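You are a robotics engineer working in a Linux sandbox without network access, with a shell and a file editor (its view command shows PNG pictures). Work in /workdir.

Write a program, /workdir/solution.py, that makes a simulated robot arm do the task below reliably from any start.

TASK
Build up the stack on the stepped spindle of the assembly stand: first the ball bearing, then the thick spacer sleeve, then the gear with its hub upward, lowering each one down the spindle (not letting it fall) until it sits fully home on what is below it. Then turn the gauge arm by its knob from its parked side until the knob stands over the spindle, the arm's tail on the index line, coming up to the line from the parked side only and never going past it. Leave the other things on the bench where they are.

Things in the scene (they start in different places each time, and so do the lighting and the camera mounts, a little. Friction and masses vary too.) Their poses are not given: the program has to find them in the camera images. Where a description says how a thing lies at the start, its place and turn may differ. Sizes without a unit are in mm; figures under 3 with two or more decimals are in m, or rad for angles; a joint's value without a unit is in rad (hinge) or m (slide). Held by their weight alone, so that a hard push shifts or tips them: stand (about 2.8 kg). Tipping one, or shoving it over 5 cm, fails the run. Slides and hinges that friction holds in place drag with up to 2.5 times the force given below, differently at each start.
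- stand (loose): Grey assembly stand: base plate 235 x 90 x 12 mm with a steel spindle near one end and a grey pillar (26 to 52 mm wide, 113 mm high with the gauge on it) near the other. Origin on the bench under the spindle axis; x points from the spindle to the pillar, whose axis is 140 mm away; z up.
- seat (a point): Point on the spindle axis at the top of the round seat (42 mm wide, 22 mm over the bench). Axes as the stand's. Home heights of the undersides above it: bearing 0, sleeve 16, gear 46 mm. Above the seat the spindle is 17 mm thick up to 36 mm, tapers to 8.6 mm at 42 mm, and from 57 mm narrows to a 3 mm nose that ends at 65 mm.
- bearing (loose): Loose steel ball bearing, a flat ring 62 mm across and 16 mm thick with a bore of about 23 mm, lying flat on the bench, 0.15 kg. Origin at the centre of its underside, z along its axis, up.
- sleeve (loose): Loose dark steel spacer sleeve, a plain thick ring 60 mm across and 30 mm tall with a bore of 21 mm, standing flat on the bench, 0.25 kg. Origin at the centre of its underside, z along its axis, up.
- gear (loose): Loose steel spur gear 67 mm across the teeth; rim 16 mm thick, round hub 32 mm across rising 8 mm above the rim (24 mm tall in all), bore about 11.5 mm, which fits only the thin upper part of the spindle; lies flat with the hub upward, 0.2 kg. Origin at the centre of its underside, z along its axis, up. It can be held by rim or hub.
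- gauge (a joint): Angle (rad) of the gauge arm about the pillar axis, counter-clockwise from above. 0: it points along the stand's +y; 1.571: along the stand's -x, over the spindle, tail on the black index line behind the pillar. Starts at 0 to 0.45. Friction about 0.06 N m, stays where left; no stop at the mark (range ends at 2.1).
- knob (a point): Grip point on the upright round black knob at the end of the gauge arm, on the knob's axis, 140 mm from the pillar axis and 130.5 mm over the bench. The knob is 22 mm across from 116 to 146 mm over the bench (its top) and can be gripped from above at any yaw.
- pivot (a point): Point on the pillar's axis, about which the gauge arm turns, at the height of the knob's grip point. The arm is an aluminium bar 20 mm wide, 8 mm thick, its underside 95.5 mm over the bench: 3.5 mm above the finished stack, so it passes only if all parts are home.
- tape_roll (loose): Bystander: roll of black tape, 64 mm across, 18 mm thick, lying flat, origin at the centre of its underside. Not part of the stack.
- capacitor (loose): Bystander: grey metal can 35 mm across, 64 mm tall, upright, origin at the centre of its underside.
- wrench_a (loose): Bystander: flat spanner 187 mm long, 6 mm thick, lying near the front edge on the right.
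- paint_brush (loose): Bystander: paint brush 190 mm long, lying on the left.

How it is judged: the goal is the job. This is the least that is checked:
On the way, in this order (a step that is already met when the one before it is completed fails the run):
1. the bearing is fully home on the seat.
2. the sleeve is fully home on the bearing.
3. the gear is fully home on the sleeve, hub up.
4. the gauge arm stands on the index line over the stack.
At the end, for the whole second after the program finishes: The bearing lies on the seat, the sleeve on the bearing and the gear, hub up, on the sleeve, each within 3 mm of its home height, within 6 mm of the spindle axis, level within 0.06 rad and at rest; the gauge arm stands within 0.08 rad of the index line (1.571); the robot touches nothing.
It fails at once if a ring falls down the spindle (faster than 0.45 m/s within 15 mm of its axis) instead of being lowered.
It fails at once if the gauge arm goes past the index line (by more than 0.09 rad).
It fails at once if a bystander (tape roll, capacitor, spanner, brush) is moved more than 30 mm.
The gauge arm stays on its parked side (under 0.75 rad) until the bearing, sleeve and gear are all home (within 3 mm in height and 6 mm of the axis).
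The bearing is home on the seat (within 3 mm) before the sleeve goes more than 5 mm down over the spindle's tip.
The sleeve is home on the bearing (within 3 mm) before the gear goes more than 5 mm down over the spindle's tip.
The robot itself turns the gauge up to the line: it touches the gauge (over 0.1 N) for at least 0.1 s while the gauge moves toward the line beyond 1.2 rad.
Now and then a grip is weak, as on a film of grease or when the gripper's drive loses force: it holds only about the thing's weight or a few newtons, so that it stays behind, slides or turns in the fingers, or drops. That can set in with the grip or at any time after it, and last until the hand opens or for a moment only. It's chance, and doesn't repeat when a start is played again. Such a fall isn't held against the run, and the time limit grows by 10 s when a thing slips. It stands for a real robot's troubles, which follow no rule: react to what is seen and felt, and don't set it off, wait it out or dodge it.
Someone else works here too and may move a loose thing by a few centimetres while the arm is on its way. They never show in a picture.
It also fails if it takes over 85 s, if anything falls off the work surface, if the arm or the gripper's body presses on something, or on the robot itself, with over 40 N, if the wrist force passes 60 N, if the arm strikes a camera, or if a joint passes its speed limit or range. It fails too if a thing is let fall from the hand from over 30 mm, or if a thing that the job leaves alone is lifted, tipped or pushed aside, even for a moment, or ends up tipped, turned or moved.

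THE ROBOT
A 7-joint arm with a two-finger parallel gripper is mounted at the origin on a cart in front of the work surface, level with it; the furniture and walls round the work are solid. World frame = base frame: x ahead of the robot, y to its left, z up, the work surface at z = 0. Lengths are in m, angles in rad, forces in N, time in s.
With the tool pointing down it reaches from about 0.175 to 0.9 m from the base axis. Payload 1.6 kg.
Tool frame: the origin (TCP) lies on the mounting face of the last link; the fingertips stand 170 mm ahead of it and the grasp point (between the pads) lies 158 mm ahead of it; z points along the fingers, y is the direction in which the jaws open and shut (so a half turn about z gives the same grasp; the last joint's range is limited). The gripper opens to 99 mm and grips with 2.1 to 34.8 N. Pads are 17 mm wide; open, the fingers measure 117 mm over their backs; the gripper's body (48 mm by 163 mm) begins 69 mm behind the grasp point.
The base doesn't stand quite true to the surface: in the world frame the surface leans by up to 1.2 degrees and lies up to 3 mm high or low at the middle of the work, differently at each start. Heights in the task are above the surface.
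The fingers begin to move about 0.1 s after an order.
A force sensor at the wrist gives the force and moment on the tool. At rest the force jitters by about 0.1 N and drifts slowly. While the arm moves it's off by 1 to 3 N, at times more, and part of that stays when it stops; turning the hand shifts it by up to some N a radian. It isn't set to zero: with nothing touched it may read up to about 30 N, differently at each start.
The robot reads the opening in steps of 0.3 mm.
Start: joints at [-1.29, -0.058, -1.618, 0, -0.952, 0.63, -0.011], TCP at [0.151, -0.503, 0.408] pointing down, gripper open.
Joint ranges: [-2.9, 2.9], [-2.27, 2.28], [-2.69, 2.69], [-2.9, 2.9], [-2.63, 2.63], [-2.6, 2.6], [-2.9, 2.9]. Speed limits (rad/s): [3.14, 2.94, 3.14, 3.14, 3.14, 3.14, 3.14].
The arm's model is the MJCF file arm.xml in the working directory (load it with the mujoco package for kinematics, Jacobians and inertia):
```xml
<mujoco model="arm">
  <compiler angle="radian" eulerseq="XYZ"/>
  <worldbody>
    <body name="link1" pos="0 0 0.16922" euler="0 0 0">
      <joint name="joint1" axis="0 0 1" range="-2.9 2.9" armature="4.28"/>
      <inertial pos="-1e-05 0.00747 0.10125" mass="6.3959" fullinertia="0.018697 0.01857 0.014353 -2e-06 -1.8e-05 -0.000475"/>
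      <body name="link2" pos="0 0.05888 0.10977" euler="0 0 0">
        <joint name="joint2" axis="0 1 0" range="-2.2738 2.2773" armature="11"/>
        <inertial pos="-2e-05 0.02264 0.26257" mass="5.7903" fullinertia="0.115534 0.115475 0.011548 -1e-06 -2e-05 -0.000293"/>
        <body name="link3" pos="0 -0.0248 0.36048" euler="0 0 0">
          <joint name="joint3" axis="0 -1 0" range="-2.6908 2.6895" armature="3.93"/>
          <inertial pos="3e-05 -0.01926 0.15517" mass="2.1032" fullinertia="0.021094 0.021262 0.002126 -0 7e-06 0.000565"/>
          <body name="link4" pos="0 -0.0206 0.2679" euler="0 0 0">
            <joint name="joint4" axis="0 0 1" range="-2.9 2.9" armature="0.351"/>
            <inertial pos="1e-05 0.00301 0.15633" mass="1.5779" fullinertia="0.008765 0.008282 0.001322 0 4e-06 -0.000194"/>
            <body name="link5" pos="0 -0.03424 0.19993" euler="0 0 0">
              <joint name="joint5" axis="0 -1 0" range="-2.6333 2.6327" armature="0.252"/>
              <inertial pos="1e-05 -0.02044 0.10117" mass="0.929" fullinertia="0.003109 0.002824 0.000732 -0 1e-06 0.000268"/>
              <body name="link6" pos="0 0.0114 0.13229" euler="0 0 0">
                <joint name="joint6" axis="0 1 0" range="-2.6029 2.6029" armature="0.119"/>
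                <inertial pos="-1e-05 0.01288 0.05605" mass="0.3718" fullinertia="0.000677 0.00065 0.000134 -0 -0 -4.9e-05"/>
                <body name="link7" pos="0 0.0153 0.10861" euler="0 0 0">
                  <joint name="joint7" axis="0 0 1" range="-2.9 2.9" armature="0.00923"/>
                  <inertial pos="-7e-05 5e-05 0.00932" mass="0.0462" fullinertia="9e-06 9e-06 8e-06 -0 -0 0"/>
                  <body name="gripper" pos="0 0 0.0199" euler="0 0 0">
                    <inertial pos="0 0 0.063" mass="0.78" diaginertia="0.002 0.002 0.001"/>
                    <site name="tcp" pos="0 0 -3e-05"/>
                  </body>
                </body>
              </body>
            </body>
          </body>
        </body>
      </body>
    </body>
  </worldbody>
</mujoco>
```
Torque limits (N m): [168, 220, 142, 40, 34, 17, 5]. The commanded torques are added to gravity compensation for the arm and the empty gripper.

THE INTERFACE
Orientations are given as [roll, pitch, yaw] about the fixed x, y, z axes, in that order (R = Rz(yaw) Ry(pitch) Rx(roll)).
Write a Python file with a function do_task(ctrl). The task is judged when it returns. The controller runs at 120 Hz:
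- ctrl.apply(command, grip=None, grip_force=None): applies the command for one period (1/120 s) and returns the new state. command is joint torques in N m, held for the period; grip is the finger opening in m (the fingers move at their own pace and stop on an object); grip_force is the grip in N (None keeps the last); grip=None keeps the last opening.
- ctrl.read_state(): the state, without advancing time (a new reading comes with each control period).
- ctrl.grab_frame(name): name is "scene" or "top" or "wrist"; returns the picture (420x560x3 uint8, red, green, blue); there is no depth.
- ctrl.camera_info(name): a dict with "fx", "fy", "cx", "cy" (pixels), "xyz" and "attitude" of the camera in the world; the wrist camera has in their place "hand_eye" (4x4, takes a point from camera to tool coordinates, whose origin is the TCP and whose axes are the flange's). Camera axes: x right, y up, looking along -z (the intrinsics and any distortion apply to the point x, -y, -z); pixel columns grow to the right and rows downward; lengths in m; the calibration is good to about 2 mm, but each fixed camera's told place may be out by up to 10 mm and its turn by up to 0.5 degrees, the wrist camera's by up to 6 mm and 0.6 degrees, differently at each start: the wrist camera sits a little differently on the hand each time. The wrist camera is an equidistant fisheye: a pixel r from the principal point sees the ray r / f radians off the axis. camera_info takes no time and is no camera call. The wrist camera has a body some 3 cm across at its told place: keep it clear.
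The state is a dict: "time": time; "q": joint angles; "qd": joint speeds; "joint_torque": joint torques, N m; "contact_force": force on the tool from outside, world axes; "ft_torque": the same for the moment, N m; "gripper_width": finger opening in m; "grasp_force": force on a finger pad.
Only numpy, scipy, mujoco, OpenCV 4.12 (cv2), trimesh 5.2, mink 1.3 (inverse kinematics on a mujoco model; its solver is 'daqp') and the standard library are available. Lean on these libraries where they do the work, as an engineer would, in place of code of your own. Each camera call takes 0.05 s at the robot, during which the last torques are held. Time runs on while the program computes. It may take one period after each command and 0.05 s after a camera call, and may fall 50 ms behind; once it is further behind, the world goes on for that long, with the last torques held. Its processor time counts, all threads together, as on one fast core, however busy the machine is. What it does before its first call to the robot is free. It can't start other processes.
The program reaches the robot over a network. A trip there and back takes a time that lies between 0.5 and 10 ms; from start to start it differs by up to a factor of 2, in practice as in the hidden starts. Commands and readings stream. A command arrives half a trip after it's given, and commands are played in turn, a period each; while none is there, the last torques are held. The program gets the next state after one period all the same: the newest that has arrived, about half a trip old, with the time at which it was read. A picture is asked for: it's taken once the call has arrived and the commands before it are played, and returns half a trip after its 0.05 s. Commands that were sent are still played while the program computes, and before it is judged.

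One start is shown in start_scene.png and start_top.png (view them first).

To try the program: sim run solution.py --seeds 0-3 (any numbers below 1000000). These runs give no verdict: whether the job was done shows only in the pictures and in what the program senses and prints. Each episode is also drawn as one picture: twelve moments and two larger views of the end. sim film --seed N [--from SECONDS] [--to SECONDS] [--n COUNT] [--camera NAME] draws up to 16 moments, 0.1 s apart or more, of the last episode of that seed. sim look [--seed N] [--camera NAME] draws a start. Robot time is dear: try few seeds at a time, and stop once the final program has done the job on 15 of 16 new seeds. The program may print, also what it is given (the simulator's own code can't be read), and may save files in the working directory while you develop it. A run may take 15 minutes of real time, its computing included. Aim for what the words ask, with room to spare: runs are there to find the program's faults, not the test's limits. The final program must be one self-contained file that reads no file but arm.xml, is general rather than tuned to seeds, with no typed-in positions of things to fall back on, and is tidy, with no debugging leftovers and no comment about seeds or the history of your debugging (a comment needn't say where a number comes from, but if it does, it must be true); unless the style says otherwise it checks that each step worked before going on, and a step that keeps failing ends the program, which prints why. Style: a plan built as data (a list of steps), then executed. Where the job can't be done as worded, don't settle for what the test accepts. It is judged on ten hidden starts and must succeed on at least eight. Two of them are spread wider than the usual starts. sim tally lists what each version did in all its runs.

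View /workdir/start_scene.png

View /workdir/start_top.png

```bash
cd /workdir; ls -la; sim --help; sim run --help; sim look --help; nproc; python -V
```

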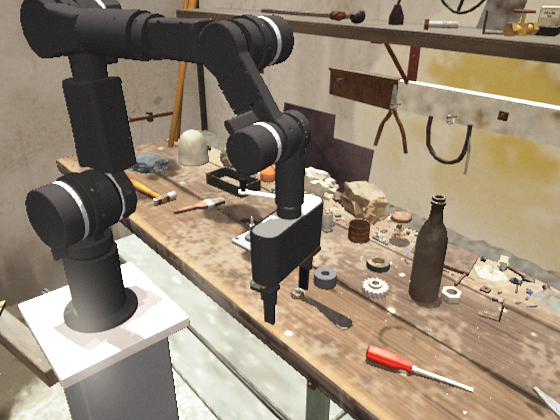

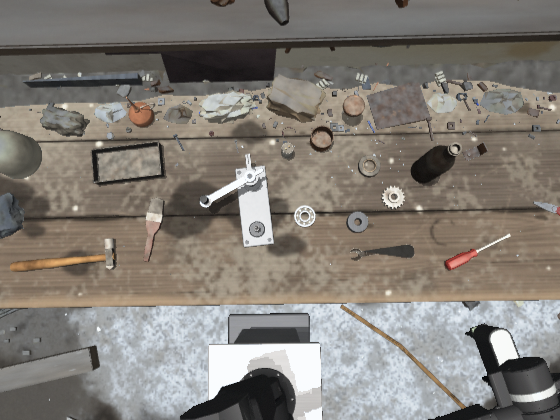

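```text
total 768
drwxr-xr-x  3 agent agent   4096 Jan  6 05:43 .
drwxr-xr-x 23 root  root    4096 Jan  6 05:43 ..
-rw-r--r--  1 agent agent   2407 Jan  1  1970 arm.xml
drwxr-xr-x  2 agent agent   4096 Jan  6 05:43 pics
-rw-r--r--  1 agent agent 425786 Jan  1  1970 start_scene.png
-rw-r--r--  1 agent agent 341307 Jan  1  1970 start_top.png
usage: sim [-h] {run,look,film,tally} ...

positional arguments:
  {run,look,film,tally}

options:
  -h, --help            show this help message and exit
usage: sim run [-h] [--seeds SEEDS] [--film] program

positional arguments:
  program

options:
  -h, --help     show this help message and exit
  --seeds SEEDS
  --film
usage: sim look [-h] [--seed SEED] [--camera CAMERA]

options:
  -h, --help       show this help message and exit
  --seed SEED
  --camera CAMERA
4
Python 3.13.15
```

```bash
cd /workdir; for s in 0 1 2 3 4 5 6 7; do sim look --seed $s --camera top; done; sim look --seed 0 --camera wrist; sim look --seed 1; ls pics; sim film --help; sim tally
```

```text
picture: /workdir/pics/look_1.png
picture: /workdir/pics/look_2.png
picture: /workdir/pics/look_3.png
picture: /workdir/pics/look_4.png
picture: /workdir/pics/look_5.png
picture: /workdir/pics/look_6.png
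picture: /workdir/pics/look_7.png
picture: /workdir/pics/look_8.png
picture: /workdir/pics/look_9.png
picture: /workdir/pics/look_10.png
look_1.png
look_10.png
look_2.png
look_3.png
look_4.png
look_5.png
look_6.png
look_7.png
look_8.png
look_9.png
usage: sim film [-h] [--seed SEED] [--from START] [--to STOP] [--n N]
                [--camera CAMERA]

options:
  -h, --help       show this help message and exit
  --seed SEED
  --from START
  --to STOP
  --n N
  --camera CAMERA
no runs yet
```

```bash
cd /workdir; python -c "
import cv2,numpy as np
ims=[cv2.imread(f'pics/look_{i}.png') for i in range(1,11)]
print([i.shape for i in ims])
c=[cv2.resize(i[90:310,120:480],None,fx=2,fy=2,interpolation=cv2.INTER_CUBIC) for i in ims[:8]]
cv2.imwrite('m.png',np.vstack([np.hstack(c[i:i+2]) for i in range(0,8,2)]))"
```

View /workdir/m.png

View /workdir/pics/look_9.png

```text
[(420, 560, 3), (420, 560, 3), (420, 560, 3), (420, 560, 3), (420, 560, 3), (420, 560, 3), (420, 560, 3), (420, 560, 3), (420, 560, 3), (420, 560, 3)]
```

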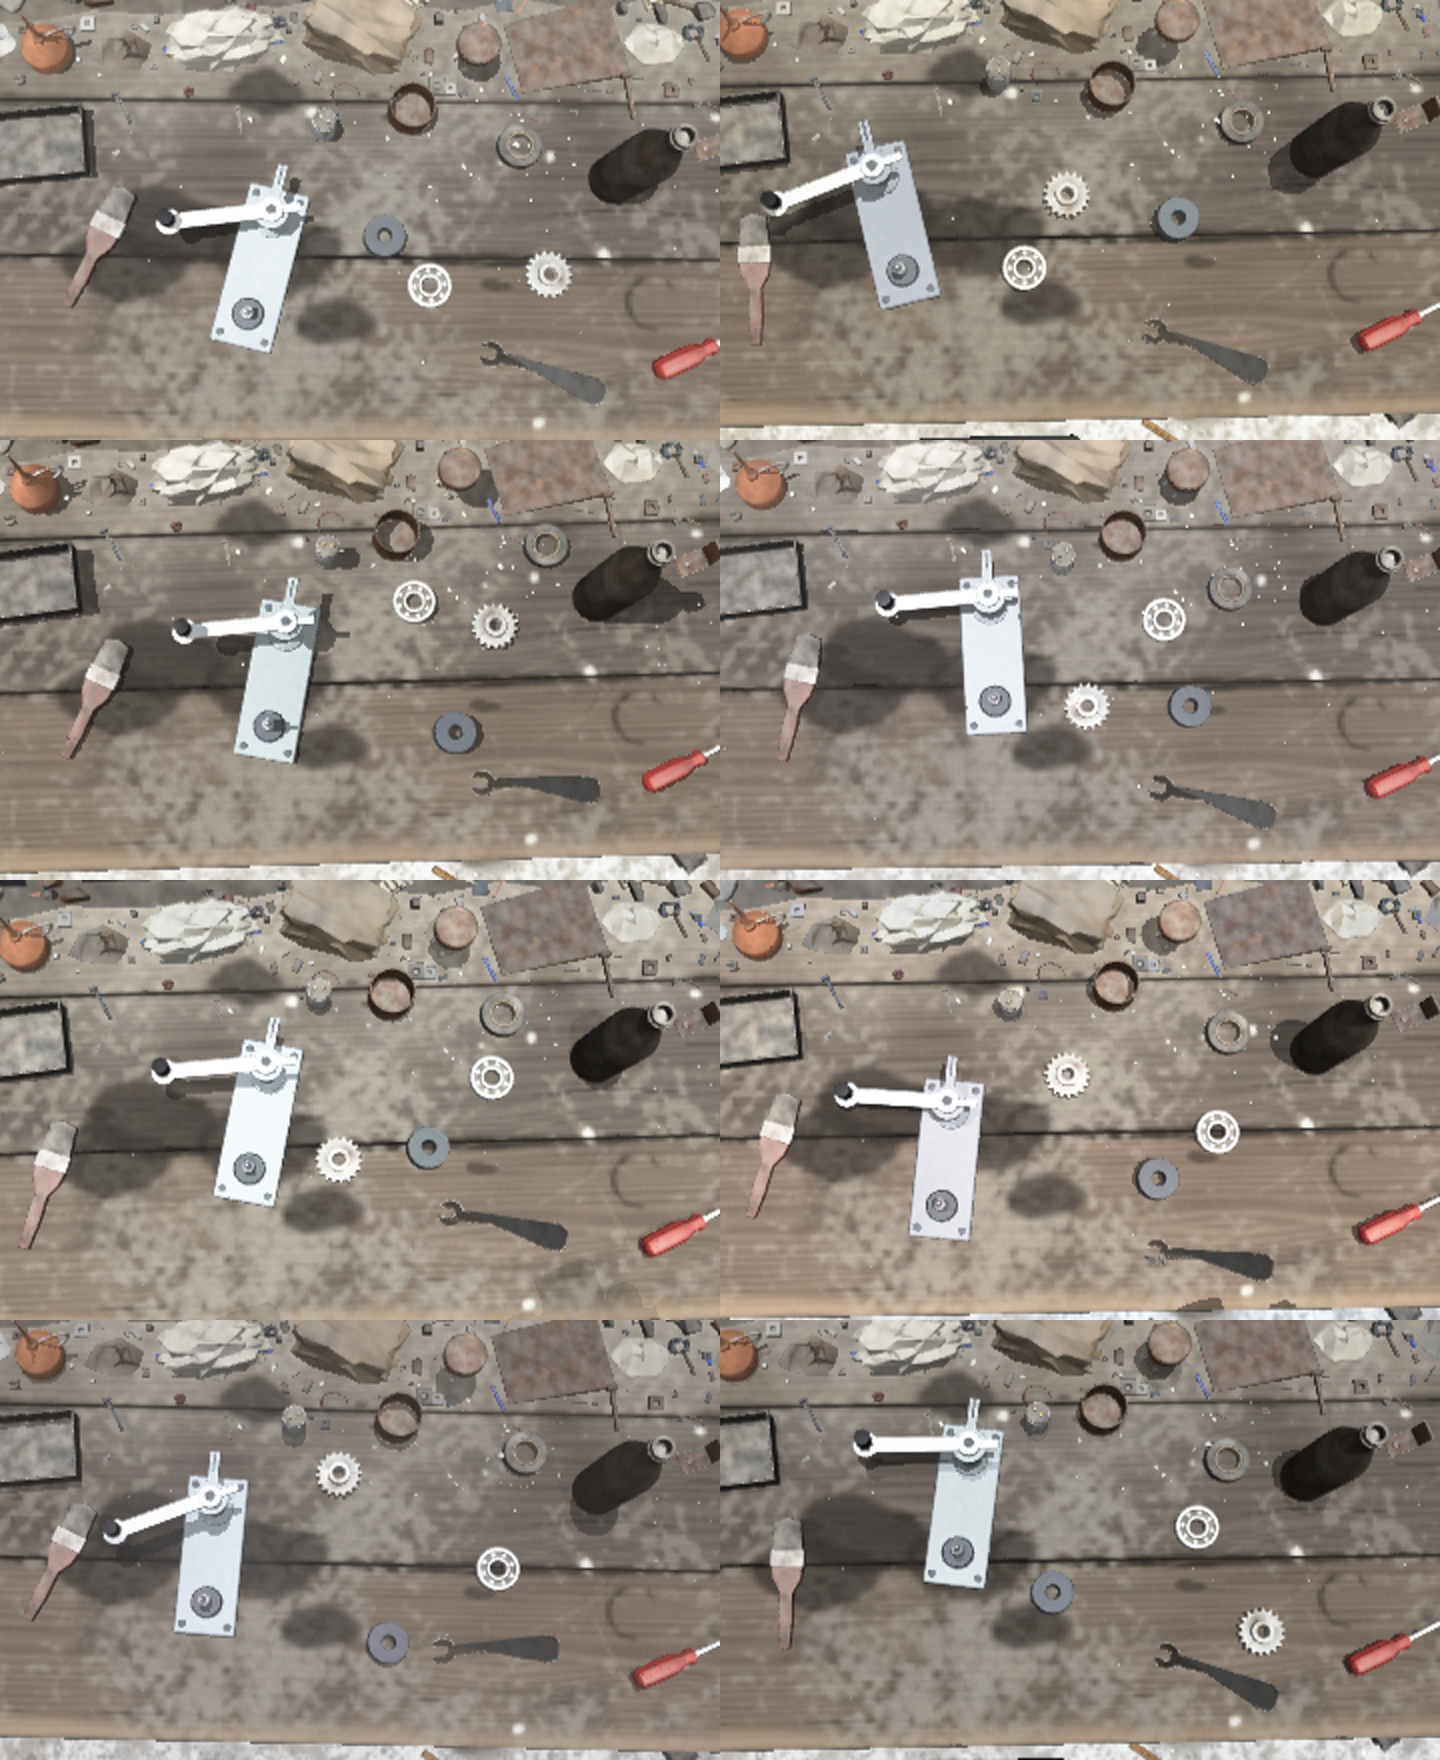

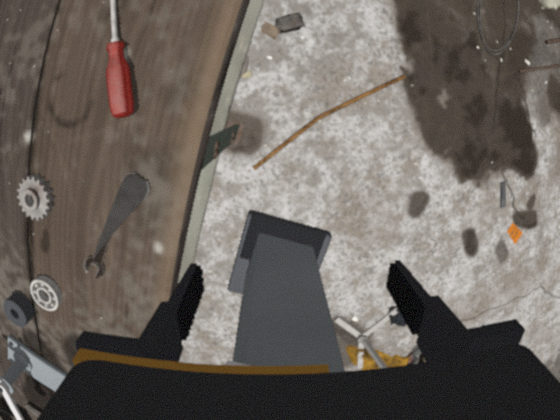

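```bash
cd /workdir; mkdir -p dev; cat > dev/p0.py <<'E'
import numpy as np
def do_task(ctrl):
    np.set_printoptions(precision=4,suppress=True)
    for n in ("scene","top","wrist"): print(n,ctrl.camera_info(n))
    print(ctrl.read_state())
    for i in range(5): print(ctrl.apply(np.zeros(7)))
E
sim run dev/p0.py --seeds 0
python -c "
import mujoco,numpy as np
np.set_printoptions(precision=4,suppress=True)
m=mujoco.MjModel.from_xml_path('arm.xml');d=mujoco.MjData(m);d.qpos[:]=[-1.29, -0.058, -1.618, 0, -0.952, 0.63, -0.011];mujoco.mj_forward(m,d);print(d.site_xpos,d.site_xmat.reshape(3,3),d.xpos,mujoco.__version__)
M=np.zeros((7,7))
for i in range(7): mujoco.mj_mulM(m,d,M[i],np.eye(7)[i])
print(M)"
```

```text
seed 0: ran (1.34 s)
  peaks (forces smoothed over 0.04 s; joint_speed as a share of its limit): {'wrist_N': 0.02, 'joint_speed': 0.0}
  printed:
    scene {'fx': 467.2369275523876, 'fy': 467.2369275523876, 'cx': 276.701481067249, 'cy': 205.9339799803145, 'xyz': array([-0.2558, -0.996 ,  0.7186]), 'attitude': array([ 1.1106,  0.04  , -0.7075])}
    top {'fx': 483.6550715711331, 'fy': 483.6550715711331, 'cx': 266.45475060829534, 'cy': 204.30667662508827, 'xyz': array([ 0.3651, -0.0224,  1.4068]), 'attitude': array([ 0.1443,  0.0093, -1.571 ])}
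    wrist {'fx': 325.19226210127806, 'fy': 325.19226210127806, 'cx': 277.10770258706145, 'cy': 205.63967573986295, 'hand_eye': array([[-0.0002, -0.9509, -0.3096, -0.0851],
           [-1.    ,  0.0003, -0.0002,  0.008 ],
           [ 0.0003,  0.3096, -0.9509,  0.0204],
           [ 0.    ,  0.    ,  0.    ,  1.    ]])}
    {'time': 0.0, 'q': array([-1.2903, -0.0572, -1.6185,  0.0001, -0.9519,  0.6298, -0.0113]), 'qd': array([-0.0019, -0.0008, -0.0016, -0.0001,  0.0009,  0.003 ,  0.0003]), 'joint_torque': array([ -0.1137, -18.6934,  21.1284,  -0.5606,   1.5248,  -0.0173,
             0.0108]), 'contact_force': array([  5.2459,   9.9956, -16.7371]), 'ft_torque': array([ 0.3402, -0.3421, -0.0994]), 'grasp_force': 0.0, 'gripper_width': 0.099072}
    {'time': 0.0083, 'q': array([-1.2903, -0.0572, -1.6185,  0.0001, -0.9519,  0.6298, -0.0113]), 'qd': array([-0.0005, -0.0003, -0.0005,  0.0015, -0.0031,  0.0006, -0.0002]), 'joint_torque': array([ -0.1004, -18.6542,  21.0653,  -0.5599,   1.5104,  -0.0192,
             0.0225]), 'contact_force': array([  5.1548,   9.9785, -16.7108]), 'ft_torque': array([ 0.3394, -0.3474, -0.092 ]), 'grasp_force': 0.0, 'gripper_width': 0.099072}
    {'time': 0.0167, 'q': array([-1.2903, -0.0572, -1.6185,  0.0001, -0.9519,  0.6298, -0.0113]), 'qd': array([ 0.0009, -0.0001,  0.0001, -0.0005,  0.0016, -0.0009, -0.0004]), 'joint_torque': array([ -0.0957, -18.6456,  21.0689,  -0.5467,   1.5058,  -0.0367,
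            -0.0029]), 'contact_force': array([  5.2982,  10.0089, -16.7477]), 'ft_torque': array([ 0.3425, -0.3303, -0.0966]), 'grasp_force': 0.0, 'gripper_width': 0.099072}
    {'time': 0.025, 'q': array([-1.2903, -0.0572, -1.6185,  0.0001, -0.9519,  0.6298, -0.0113]), 'qd': array([ 0.0019,  0.001 , -0.0012, -0.0006,  0.002 , -0.0002,  0.0004]), 'joint_torque': array([ -0.1059, -18.6346,  21.0725,  -0.5538,   1.4962,  -0.0239,
             0.    ]), 'contact_force': array([  5.2784,   9.9699, -16.7154]), 'ft_torque': array([ 0.3403, -0.3438, -0.0913]), 'grasp_force': 0.0, 'gripper_width': 0.099072}
    {'time': 0.0333, 'q': array([-1.2903, -0.0572, -1.6185,  0.0001, -0.952 ,  0.6298, -0.0113]), 'qd': array([ 0.001 ,  0.0003, -0.0006, -0.0006,  0.0002,  0.0009,  0.0011]), 'joint_torque': array([ -0.1111, -18.6631,  21.07  ,  -0.5485,   1.493 ,  -0.0023,
            -0.0107]), 'contact_force': array([  5.3524,  10.0235, -16.7701]), 'ft_torque': array([ 0.3349, -0.3494, -0.0973]), 'grasp_force': 0.0, 'gripper_width': 0.099072}
    {'time': 0.0417, 'q': array([-1.2903, -0.0572, -1.6185,  0.0001, -0.9519,  0.6298, -0.0113]), 'qd': array([ 0.001 ,  0.0002, -0.0001,  0.0006, -0.0004, -0.0006,  0.0002]), 'joint_torque': array([ -0.0863, -18.6492,  21.0627,  -0.5622,   1.5118,  -0.008 ,
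            -0.0019]), 'contact_force': array([  5.3363,   9.9247, -16.7337]), 'ft_torque': array([ 0.3438, -0.3384, -0.0864]), 'grasp_force': 0.0, 'gripper_width': 0.099072}
seed 0 drawn, picture: /workdir/pics/film_1_0.png
1 run
[[ 0.1511 -0.5026  0.4085]] [[-0.2877  0.9577 -0.0001]
 [ 0.9577  0.2877  0.0004]
 [ 0.0004  0.     -1.    ]] [[ 0.      0.      0.    ]
 [ 0.      0.      0.1692]
 [ 0.0566  0.0163  0.279 ]
 [ 0.027   0.0295  0.6389]
 [ 0.0814 -0.2336  0.6418]
 [ 0.1039 -0.4352  0.6439]
 [ 0.1364 -0.5068  0.537 ]
 [ 0.1511 -0.5026  0.4284]
 [ 0.1511 -0.5026  0.4085]] 3.10.0
[[ 5.2442 -0.1347  0.0016  0.1999  0.0016  0.001  -0.001 ]
 [-0.1347 12.9909 -0.8951  0.0291 -0.0318 -0.0123  0.    ]
 [ 0.0016 -0.8951  4.9988 -0.0301  0.1715 -0.0509  0.    ]
 [ 0.1999  0.0291 -0.0301  0.4487 -0.0039 -0.     -0.    ]
 [ 0.0016 -0.0318  0.1715 -0.0039  0.3559 -0.0519  0.    ]
 [ 0.001  -0.0123 -0.0509 -0.     -0.0519  0.1521 -0.    ]
 [-0.001   0.      0.     -0.      0.     -0.      0.0102]]
```

```bash
cd /workdir; mkdir -p data; cat > dev/p1.py <<'E'
import numpy as np,pickle
def do_task(ctrl):
    d={n:(ctrl.camera_info(n),ctrl.grab_frame(n)) for n in ("scene","top","wrist")}
    k="%06d"%(d['top'][0]['fx']*1e6%1e6)
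    pickle.dump(d,open(f'/workdir/data/start_{k}.pkl','wb'))
    w=d['wrist'][0]
    print(k,np.round(w['hand_eye'][:3,3],4),round(w['fx'],1),round(w['cx'],1),round(w['cy'],1),np.round(d['top'][0]['xyz'],3))
E
sim run dev/p1.py --seeds 0-23 > dev/p1.log; grep -A1 printed dev/p1.log | grep -v -e printed -e '^--'; ls data | wc -l; tail -5 dev/p1.log
```

```text
    655071 [-0.0851  0.008   0.0204] 325.2 277.1 205.6 [ 0.365 -0.022  1.407]
    655071 [-0.0851  0.008   0.0204] 325.2 277.1 205.6 [ 0.383 -0.014  1.399]
    655071 [-0.0851  0.008   0.0204] 325.2 277.1 205.6 [ 0.344 -0.045  1.428]
    655071 [-0.0851  0.008   0.0204] 325.2 277.1 205.6 [ 0.336 -0.034  1.417]
    655071 [-0.0851  0.008   0.0204] 325.2 277.1 205.6 [ 0.379 -0.013  1.396]
    655071 [-0.0851  0.008   0.0204] 325.2 277.1 205.6 [ 0.339 -0.043  1.421]
    655071 [-0.0851  0.008   0.0204] 325.2 277.1 205.6 [ 0.365 -0.042  1.431]
    655071 [-0.0851  0.008   0.0204] 325.2 277.1 205.6 [ 0.347 -0.032  1.394]
    655071 [-0.0851  0.008   0.0204] 325.2 277.1 205.6 [ 0.347 -0.012  1.419]
    655071 [-0.0851  0.008   0.0204] 325.2 277.1 205.6 [ 0.357 -0.011  1.424]
    655071 [-0.0851  0.008   0.0204] 325.2 277.1 205.6 [ 0.37  -0.036  1.431]
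    655071 [-0.0851  0.008   0.0204] 325.2 277.1 205.6 [ 0.326 -0.011  1.391]
    655071 [-0.0851  0.008   0.0204] 325.2 277.1 205.6 [ 0.322 -0.012  1.425]
    655071 [-0.0851  0.008   0.0204] 325.2 277.1 205.6 [ 0.378 -0.039  1.408]
    655071 [-0.0851  0.008   0.0204] 325.2 277.1 205.6 [ 0.324 -0.009  1.394]
    655071 [-0.0851  0.008   0.0204] 325.2 277.1 205.6 [ 0.339 -0.056  1.393]
    655071 [-0.0851  0.008   0.0204] 325.2 277.1 205.6 [ 0.337 -0.012  1.431]
    655071 [-0.0851  0.008   0.0204] 325.2 277.1 205.6 [ 0.35  -0.031  1.393]
    655071 [-0.0851  0.008   0.0204] 325.2 277.1 205.6 [ 0.31  -0.036  1.415]
    655071 [-0.0851  0.008   0.0204] 325.2 277.1 205.6 [ 0.329 -0.04   1.42 ]
    655071 [-0.0851  0.008   0.0204] 325.2 277.1 205.6 [0.351 0.005 1.423]
    655071 [-0.0851  0.008   0.0204] 325.2 277.1 205.6 [ 0.386 -0.016  1.44 ]
    655071 [-0.0851  0.008   0.0204] 325.2 277.1 205.6 [ 0.373 -0.02   1.433]
    655071 [-0.0851  0.008   0.0204] 325.2 277.1 205.6 [ 0.334 -0.006  1.426]
1
seed 23: ran (1.46 s)
  peaks (forces smoothed over 0.04 s; joint_speed as a share of its limit): {'wrist_N': 0.02, 'joint_speed': 0.0}
  printed:
    655071 [-0.0851  0.008   0.0204] 325.2 277.1 205.6 [ 0.334 -0.006  1.426]
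24 run
```

```bash
cd /workdir; rm data/*; sed -i "s/d\['top'\]\[0\]\['fx'\]\*1e6%1e6/d['top'][0]['xyz'][0]*1e7%1e6/" dev/p1.py; sim run dev/p1.py --seeds 0-23 > dev/p1.log
python - <<'E'
import re,os
t=open('/workdir/dev/p1.log').read()
for s,k in re.findall(r'seed (\d+): ran.*?printed:\s+(\d+)',t,re.S): os.rename(f'/workdir/data/start_{k}.pkl',f'/workdir/data/s{s}.pkl')
E
ls data
cat > dev/a_motion.py <<'E'
import cv2
import mink
import mujoco
import numpy as np
from scipy.ndimage import map_coordinates
from scipy.optimize import least_squares
from scipy.spatial.transform import Rotation

cv2.setNumThreads(1)

DT = 1 / 120
REACH = 0.158  # TCP to grasp point
UP = np.array([0.0, 0.0, 1.0])


def hand_rotation(yaw):
    """Tool pointing down, with the wrist camera on the side that `yaw` points to."""
    c, s = np.cos(yaw), np.sin(yaw)
    return np.array([[-c, -s, 0], [-s, c, 0], [0, 0, -1.0]])


class Arm:
    OMEGA = np.array([18, 18, 18, 22, 22, 24, 30.0])
    TORQUE_LIMIT = np.array([168, 220, 142, 40, 34, 17, 5.0]) * 0.7

    def __init__(self, ctrl):
        self.model = mujoco.MjModel.from_xml_path("arm.xml")
        self.data = mujoco.MjData(self.model)
        self.config = mink.Configuration(self.model)
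        self.reach_task = mink.FrameTask("tcp", "site", 1.0, 1.0)
        self.posture_task = mink.PostureTask(self.model, cost=np.eye(7)[5] * 0.05)
        self.ctrl = ctrl
        self.state = ctrl.read_state()
        self.q_ref = self.state["q"].copy()
        self.v_ref = np.zeros(7)
        self.config.update(self.q_ref)
        self.posture_task.set_target(self.q_ref)
        self.integral = np.zeros(7)
        self.pos, rot = self.grasp_pose()
        self.yaw = np.arctan2(-rot[1, 0], -rot[0, 0])
        self.grip, self.grip_force = 0.099, 30.0
        self.log=[]

    def tcp_pose(self, q=None):
        self.data.qpos[:] = self.state["q"] if q is None else q
        mujoco.mj_kinematics(self.model, self.data)
        return self.data.site_xpos[0].copy(), self.data.site_xmat[0].reshape(3, 3).copy()

    def grasp_pose(self):
        p, rot = self.tcp_pose()
        return p + REACH * rot[:, 2], rot

    def step(self, pos=None, yaw=None):
        q = self.q_ref
        if pos is not None:
            self.pos, self.yaw = np.array(pos), self.yaw if yaw is None else yaw
            rot = hand_rotation(self.yaw)
            self.reach_task.set_target(mink.SE3.from_rotation_and_translation(mink.SO3.from_matrix(rot), self.pos - REACH * rot[:, 2]))
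            for _ in range(2):
                v = mink.solve_ik(self.config, [self.reach_task, self.posture_task], DT, "daqp", damping=1e-8, limits=[])
                self.config.integrate_inplace(v, DT)
            q = self.config.q.copy()
        v = (q - self.q_ref) / DT
        a = np.clip((v - self.v_ref) / DT, -15, 15)
        err = self.q_ref - DT*0.5*self.v_ref - self.state["q"]
        acc = a + self.OMEGA**2 * err + 1.7 * self.OMEGA * (self.v_ref - self.state["qd"])
        self.q_ref, self.v_ref = q, v
        self.integral += self.OMEGA**2*5*DT*np.clip(err,-.004,.004)
        d = self.data
        d.qpos[:], d.qvel[:], d.qacc[:] = self.state["q"], v, acc+self.integral
        self.model.opt.gravity[:] = 0
        mujoco.mj_inverse(self.model, d)
        tau = np.clip(d.qfrc_inverse, -self.TORQUE_LIMIT, self.TORQUE_LIMIT)
        self.state = s = self.ctrl.apply(tau, self.grip, self.grip_force)
        self.log.append(np.r_[s['time'],self.pos,self.grasp_pose()[0],s['contact_force'],s['gripper_width'],s['grasp_force'],err,v,tau,a])

    def wait(self, t):
        for _ in range(round(t / DT)):
            self.step()

    def move(self, pos, yaw=None, speed=0.4):
        p0, y0 = self.pos.copy(), self.yaw
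        yaw = y0 if yaw is None else yaw
        dist = np.linalg.norm(pos - p0)
        T = max(1.875 * dist / speed, np.sqrt(5.8 * dist / 2.0), 1.875 * abs(yaw - y0) / 2.0, 0.2)
        n = int(T / DT)
        for u in np.arange(1, n + 1) / n:
            s = u**3 * (10 - 15 * u + 6 * u * u)
            self.step(p0 + s * (pos - p0), y0 + s * (yaw - y0))
E
python - <<'E'
import pickle,numpy as np
from scipy.spatial.transform import Rotation
i,im=pickle.load(open('/workdir/data/s0.pkl','rb'))['top']
R=Rotation.from_euler('xyz',i['attitude']).as_matrix()
for n,u,v,z in [('seat',248,314,.022),('piv',271,209,.11),('knob',166,218,.146),('sl',384,236,.03),('be',429,285,.016),('ge',549,274,.02),('bottle',615,175,0.02),('tape',519,145,.018),('cap',323,120,.06),('tin',412,106,.05)]:
    u=u/2+120;v=v/2+90
    r=R@[(u-i['cx'])/i['fx'],-(v-i['cy'])/i['fy'],-1]; print(n,np.round(i['xyz']+r*(z-i['xyz'][2])/r[2],3))
E
```

```text
s0.pkl
s1.pkl
s10.pkl
s11.pkl
s12.pkl
s13.pkl
s14.pkl
s15.pkl
s16.pkl
s17.pkl
s18.pkl
s19.pkl
s2.pkl
s20.pkl
s21.pkl
s22.pkl
s23.pkl
s3.pkl
s4.pkl
s5.pkl
s6.pkl
s7.pkl
s8.pkl
s9.pkl
seat [0.443 0.055 0.022]
piv [0.581 0.019 0.11 ]
knob [0.563 0.157 0.146]
sl [ 0.554 -0.14   0.03 ]
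be [ 0.485 -0.205  0.016]
ge [ 0.5   -0.377  0.02 ]
bottle [ 0.645 -0.478  0.02 ]
tape [ 0.69  -0.341  0.018]
cap [ 0.718 -0.053  0.06 ]
tin [ 0.741 -0.182  0.05 ]
```

```bash
cd /workdir; cat dev/a_motion.py > dev/p2.py; cat >> dev/p2.py <<'E'
import pickle
def do_task(ctrl):
    a=Arm(ctrl); shots=[]
    def snap():
        a.wait(.4); p=a.tcp_pose(); im=ctrl.grab_frame('wrist'); a.step(); shots.append((p,im)); print(len(shots)-1,round(a.state['time'],2),np.round((a.grasp_pose()[0]-a.pos)*1e3,2),a.state['gripper_width'],a.state['grasp_force'],a.state['contact_force'].round(2))
    A=np.array
    print(a.yaw)
    a.move(A([.42,-.22,.22]),-.3,.6); snap()
    a.move(A([.44,.055,.19]),-.25); snap()
    a.move(A([.443,.055,.125]),-.25); snap()
    a.move(A([.443,.055,.125]),-1.8); snap()
    a.move(A([.55,-.14,.10]),-.2); snap()
    a.move(A([.5,-.377,.10]),-.2); snap()
    a.move(A([.5,-.377,.05]),-.2); snap()
    a.move(A([.485,-.205,.10]),-.2); snap()
    a.move(A([.485,-.205,.05]),-.2); snap()
    a.grip=0; a.wait(1); snap()
    a.grip=.099; a.wait(1); snap()
    pickle.dump((shots,ctrl.camera_info('wrist'),np.array(a.log)),open('/workdir/data/p2.pkl','wb'))
E
sim run dev/p2.py --seeds 0; python - <<'E'
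import pickle,cv2,numpy as np
s,i,L=pickle.load(open('/workdir/data/p2.pkl','rb'))
c=[x[1][...,::-1] for x in s]; c=c[:8]+[c[9]]
cv2.imwrite('m.png',np.vstack([np.hstack(c[i:i+3]) for i in range(0,9,3)]))
import matplotlib; matplotlib.use('Agg'); import matplotlib.pyplot as P
f,ax=P.subplots(4,1,figsize=(16,12));ax[0].plot(L[:,0],(L[:,4:7]-L[:,1:4])*1e3);ax[1].plot(L[:,0],L[:,7:10]-L[0,7:10]);ax[2].plot(L[:,0],L[:,10]);ax[3].plot(L[:,0],L[:,12:19]*1e3);ax[3].legend(range(1,8));P.savefig('g.png')
E
```

View /workdir/m.png

```text
seed 0: ran (16.99 s)
  peaks (forces smoothed over 0.04 s; joint_speed as a share of its limit): {'wrist_N': 3.04, 'joint_speed': 0.79}
  printed:
    -1.2790026510738266
    0 1.68 [0.18 0.18 0.02] 0.099072 0.0 [  3.57   9.54 -16.73]
    1 3.44 [0.07 0.18 0.  ] 0.099072 0.0 [  3.85   9.56 -16.97]
    2 4.33 [ 0.05  0.01 -0.11] 0.099072 0.0 [  3.36   9.74 -16.68]
    3 6.24 [0.16 0.02 0.01] 0.099072 0.0 [  6.1    9.79 -16.86]
    4 8.21 [ 0.03 -0.11  0.02] 0.099072 0.0 [  3.6    9.81 -16.87]
    5 9.8 [-0.15 -0.12  0.04] 0.099072 0.0 [  3.57   9.64 -16.74]
    6 10.63 [-0.22 -0.06 -0.1 ] 0.099072 0.0 [  3.67   9.3  -16.58]
    7 11.93 [-0.06  0.1  -0.01] 0.099072 0.0 [  3.7    9.41 -17.05]
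    8 12.78 [ 0.2  -0.01 -0.1 ] 0.099072 0.0 [  3.38   9.77 -16.65]
    9 14.23 [-0.07  0.01 -0.1 ] 0.000516 0.0 [  3.17   9.7  -16.54]
    10 15.69 [0.04 0.   0.03] 0.099072 0.0 [  3.28   9.48 -16.75]
seed 0 drawn, picture: /workdir/pics/film_50_0.png
1 run
Traceback (most recent call last):
  File "<stdin>", line 5, in <module>
ModuleNotFoundError: No module named 'matplotlib'
```

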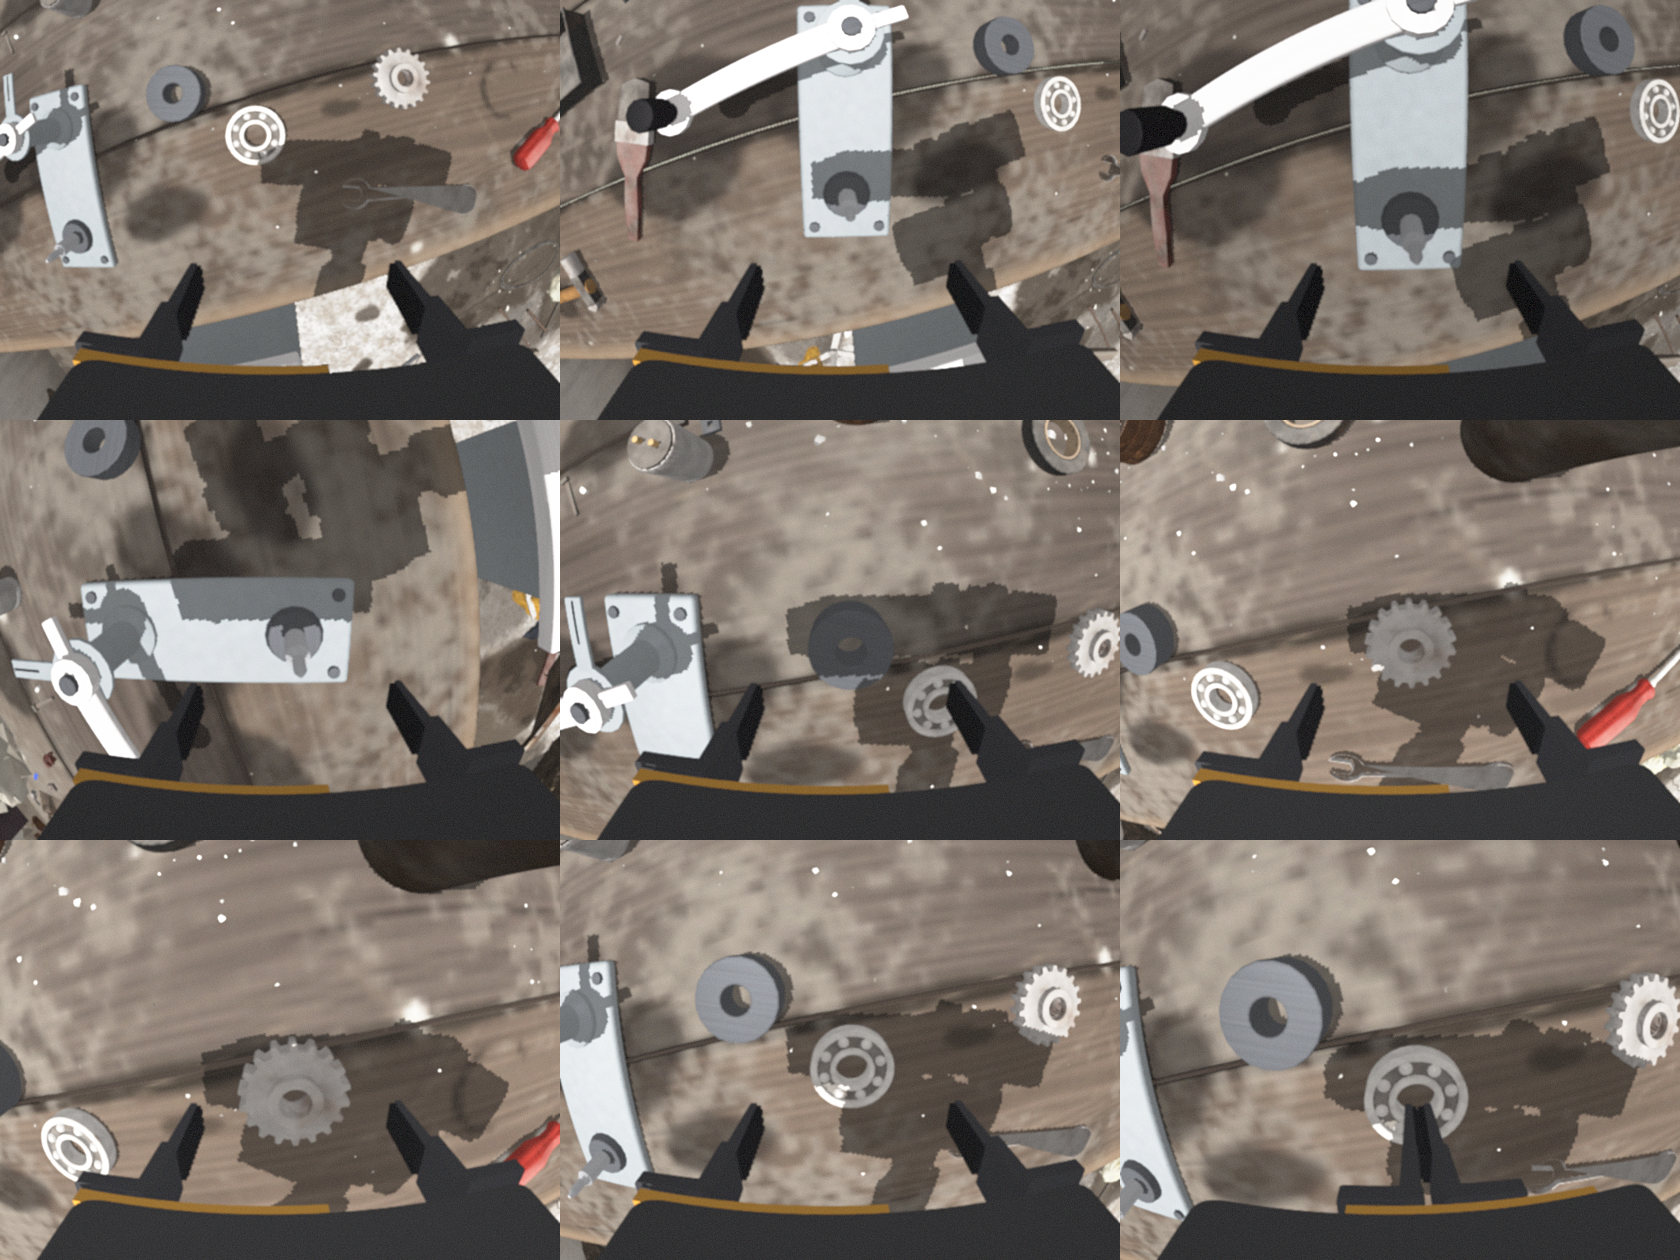

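```bash
cd /workdir; cat > dev/util.py <<'E'
import cv2,numpy as np
def plot(t,panels,fn='/workdir/g.png',W=1600,H=240):
    out=[]
    cols=[(0,0,255),(0,160,0),(255,0,0),(0,160,200),(200,0,200),(200,160,0),(0,0,0)]
    for name,Y in panels:
        Y=np.array(Y).reshape(len(t),-1);im=np.full((H,W,3),255,np.uint8);lo,hi=Y.min(),Y.max()+1e-9
        for s in range(int(t[0]),int(t[-1])+1):
            x=int((s-t[0])/(t[-1]-t[0])*W);cv2.line(im,(x,0),(x,H),(225,)*3);cv2.putText(im,str(s),(x,H-3),0,.35,(0,0,0))
        y=int(H-10-(0-lo)/(hi-lo)*(H-20));cv2.line(im,(0,y),(W,y),(180,)*3)
        for k in range(Y.shape[1]):
            cv2.polylines(im,[np.c_[(t-t[0])/(t[-1]-t[0])*W,H-10-(Y[:,k]-lo)/(hi-lo)*(H-20)].astype(np.int32)],False,cols[k%7],1,cv2.LINE_AA)
        cv2.putText(im,f'{name} [{lo:.2f},{hi:.2f}]',(5,15),0,.55,(0,0,0));im[-1]=0;out.append(im)
    cv2.imwrite(fn,np.vstack(out))
def mont(c,n,fn='/workdir/m.png'):
    c=list(c)+[np.zeros_like(c[0])]*(-len(c)%n)
    cv2.imwrite(fn,np.vstack([np.hstack(c[i:i+n]) for i in range(0,len(c),n)]))
E
cd dev; python - <<'E'
import pickle,cv2,numpy as np
from util import *
s,i,L=pickle.load(open('/workdir/data/p2.pkl','rb'))
plot(L[:,0],[('err',(L[:,4:7]-L[:,1:4])*1e3),('F',L[:,7:10]-L[0,7:10]),('w',L[:,10]),('qerr',L[:,12:19]*1e3),('v',L[:,19:26]),('tau',L[:,29:33])])
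def rect(k,c,z,half,res):
    (p,R),im=s[k];H=i['hand_eye'];Rc=R@H[:3,:3];pc=p+R@H[:3,3]
    g=np.arange(-half,half-1e-9,res);X=np.stack(np.broadcast_arrays(c[0]-g[:,None],c[1]-g[None],z),-1)
    v=(X-pc)@Rc*[1,-1,-1];r=np.hypot(v[...,0],v[...,1]);f=np.arctan2(r,v[...,2])/r*i['fx']
    return cv2.remap(im,(v[...,0]*f+i['cx']).astype('f'),(v[...,1]*f+i['cy']).astype('f'),cv2.INTER_CUBIC)[...,::-1]
c=[rect(8,(.485,-.205),.016,.05,.00025),rect(6,(.5,-.377),.016,.05,.00025),rect(0,(.5,-.377),.016,.05,.00025),rect(4,(.554,-.14),.03,.05,.00025),rect(3,(.52,.04),.012,.16,.0008),rect(2,(.52,.04),.012,.16,.0008),rect(1,(.54,.08),.1035,.16,.0008),rect(3,(.58,.02),.1035,.1,.0005)]
def ch(x):
    l=np.log(cv2.GaussianBlur(x.astype('f'),(0,0),1.5)+5);return cv2.cvtColor(np.clip(128+(l[...,0]-l[...,2])*400,0,255).astype('u1'),cv2.COLOR_GRAY2BGR)
mont(c+[ch(x) for x in c],4)
E
```

View /workdir/m.png

View /workdir/g.png

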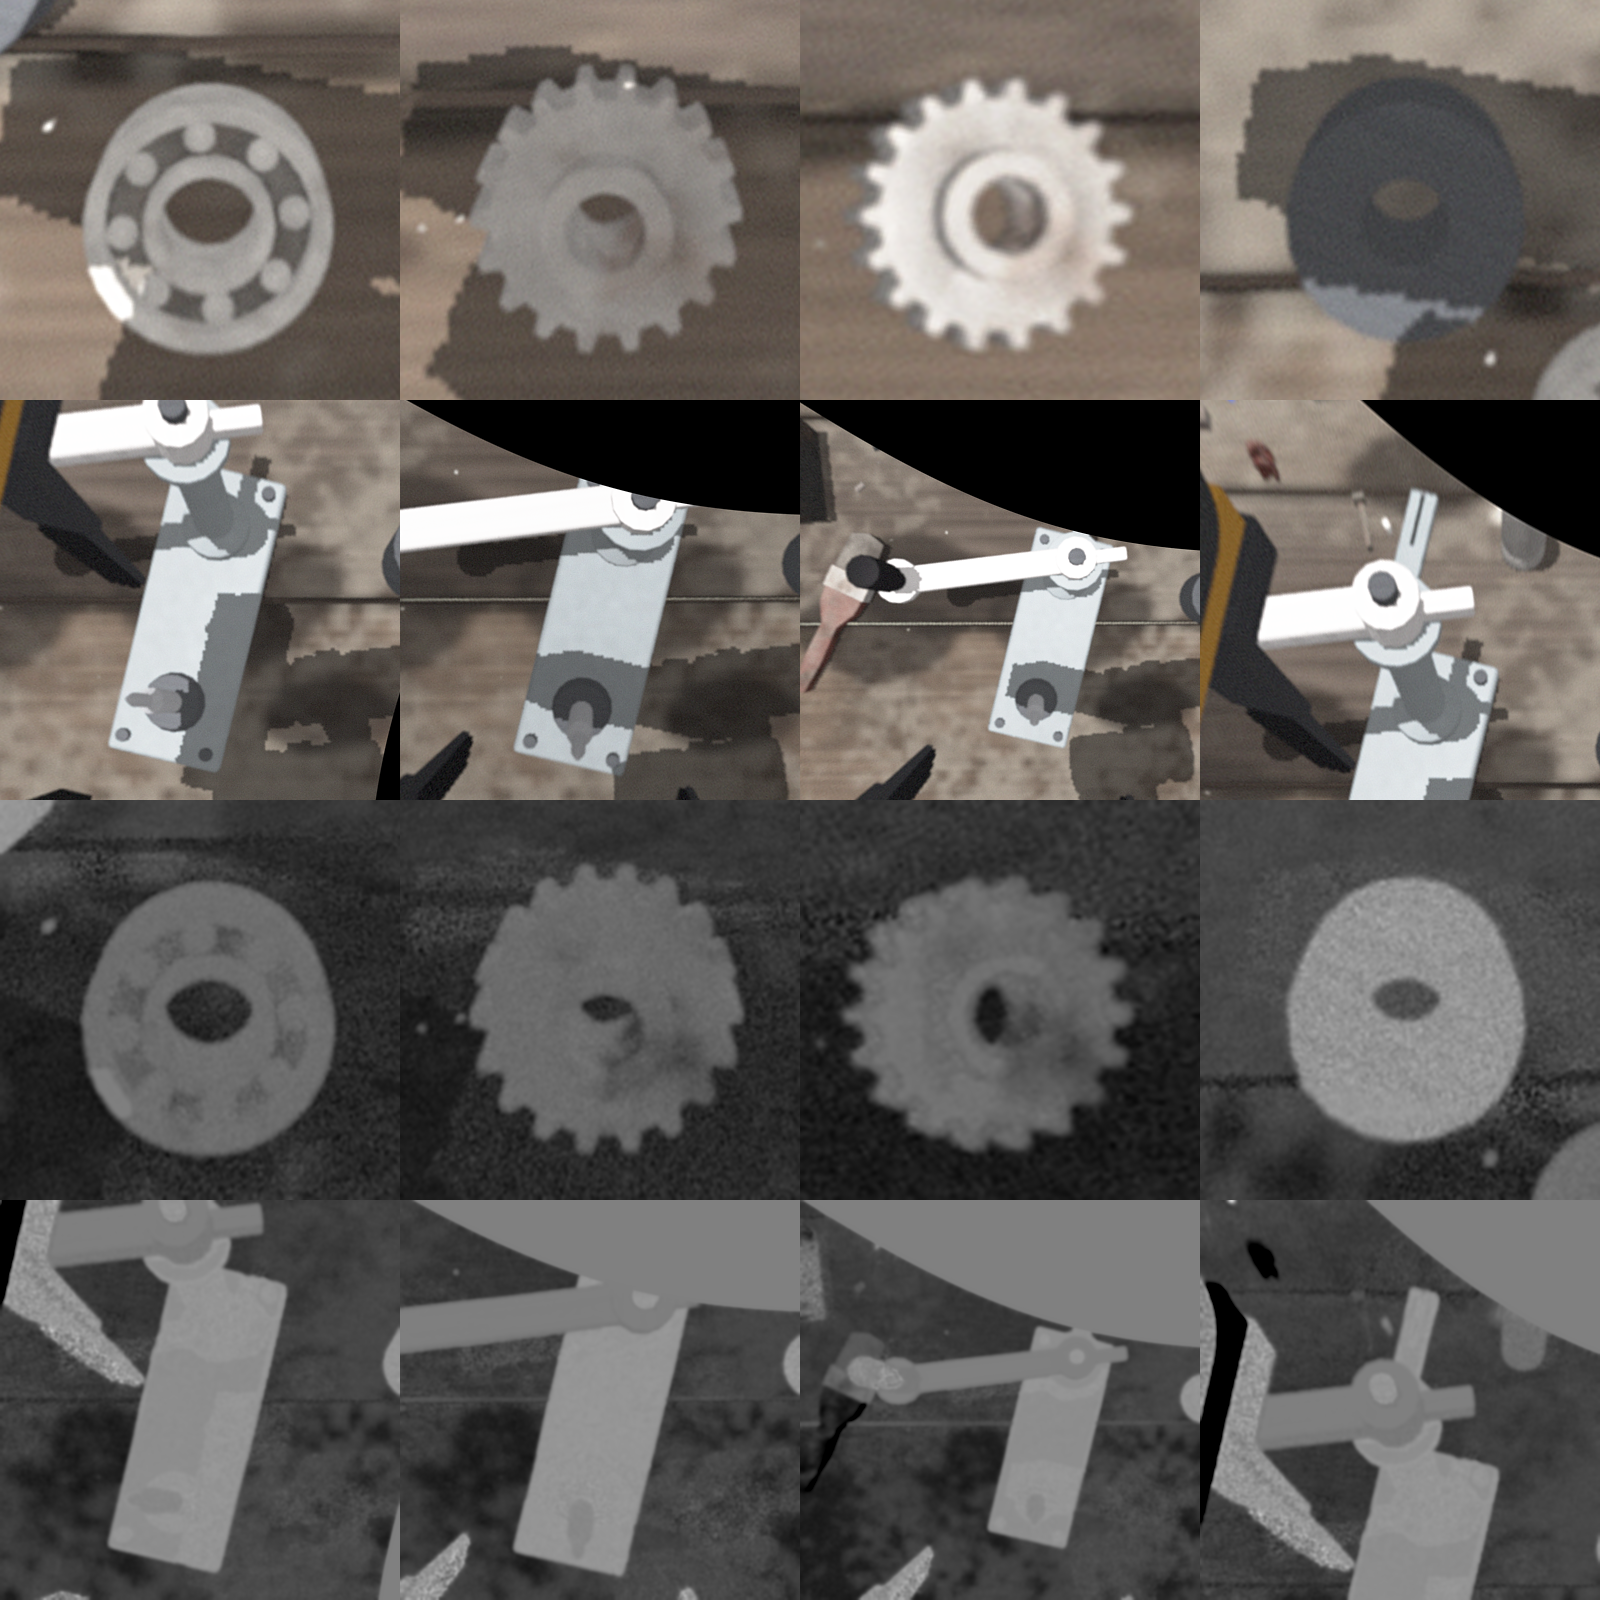

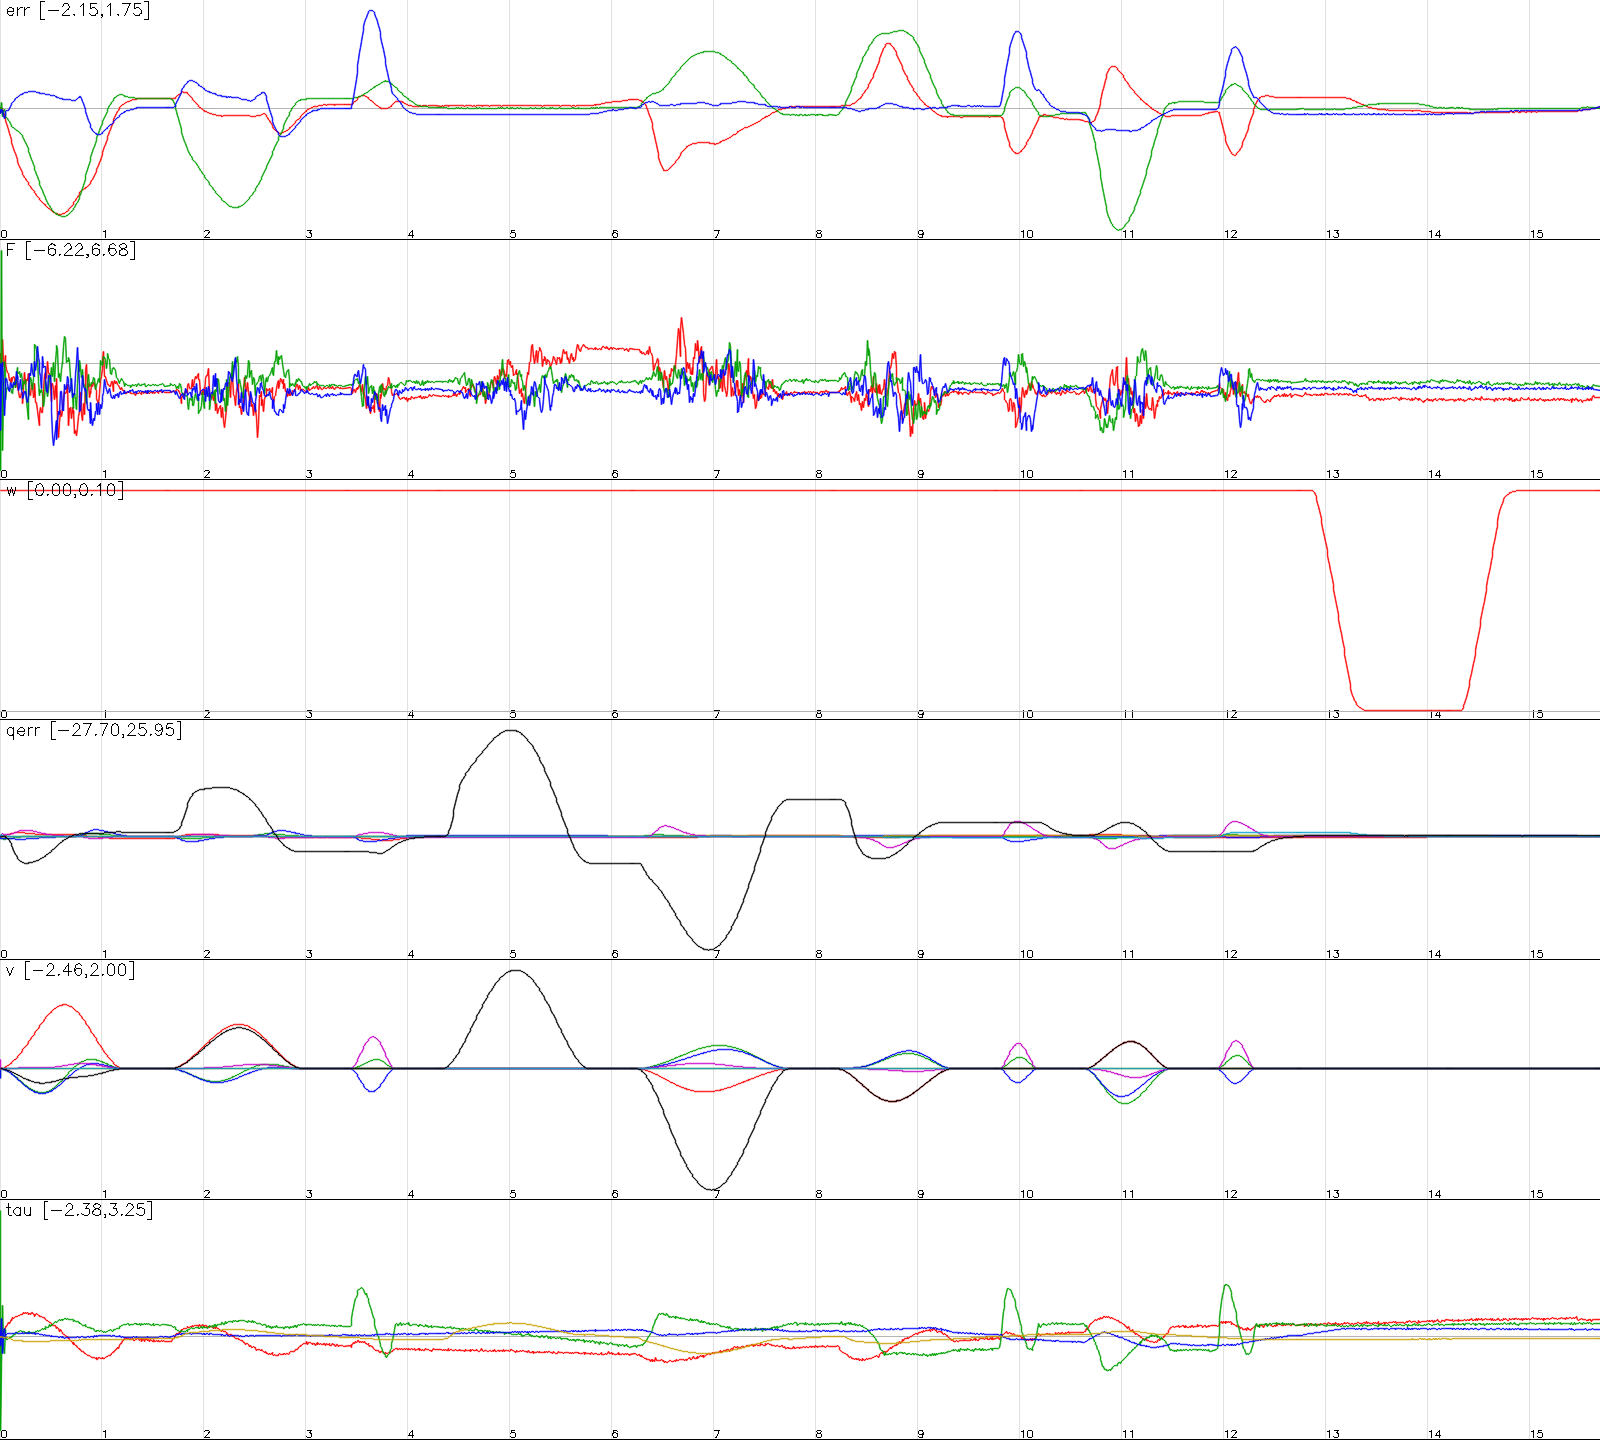

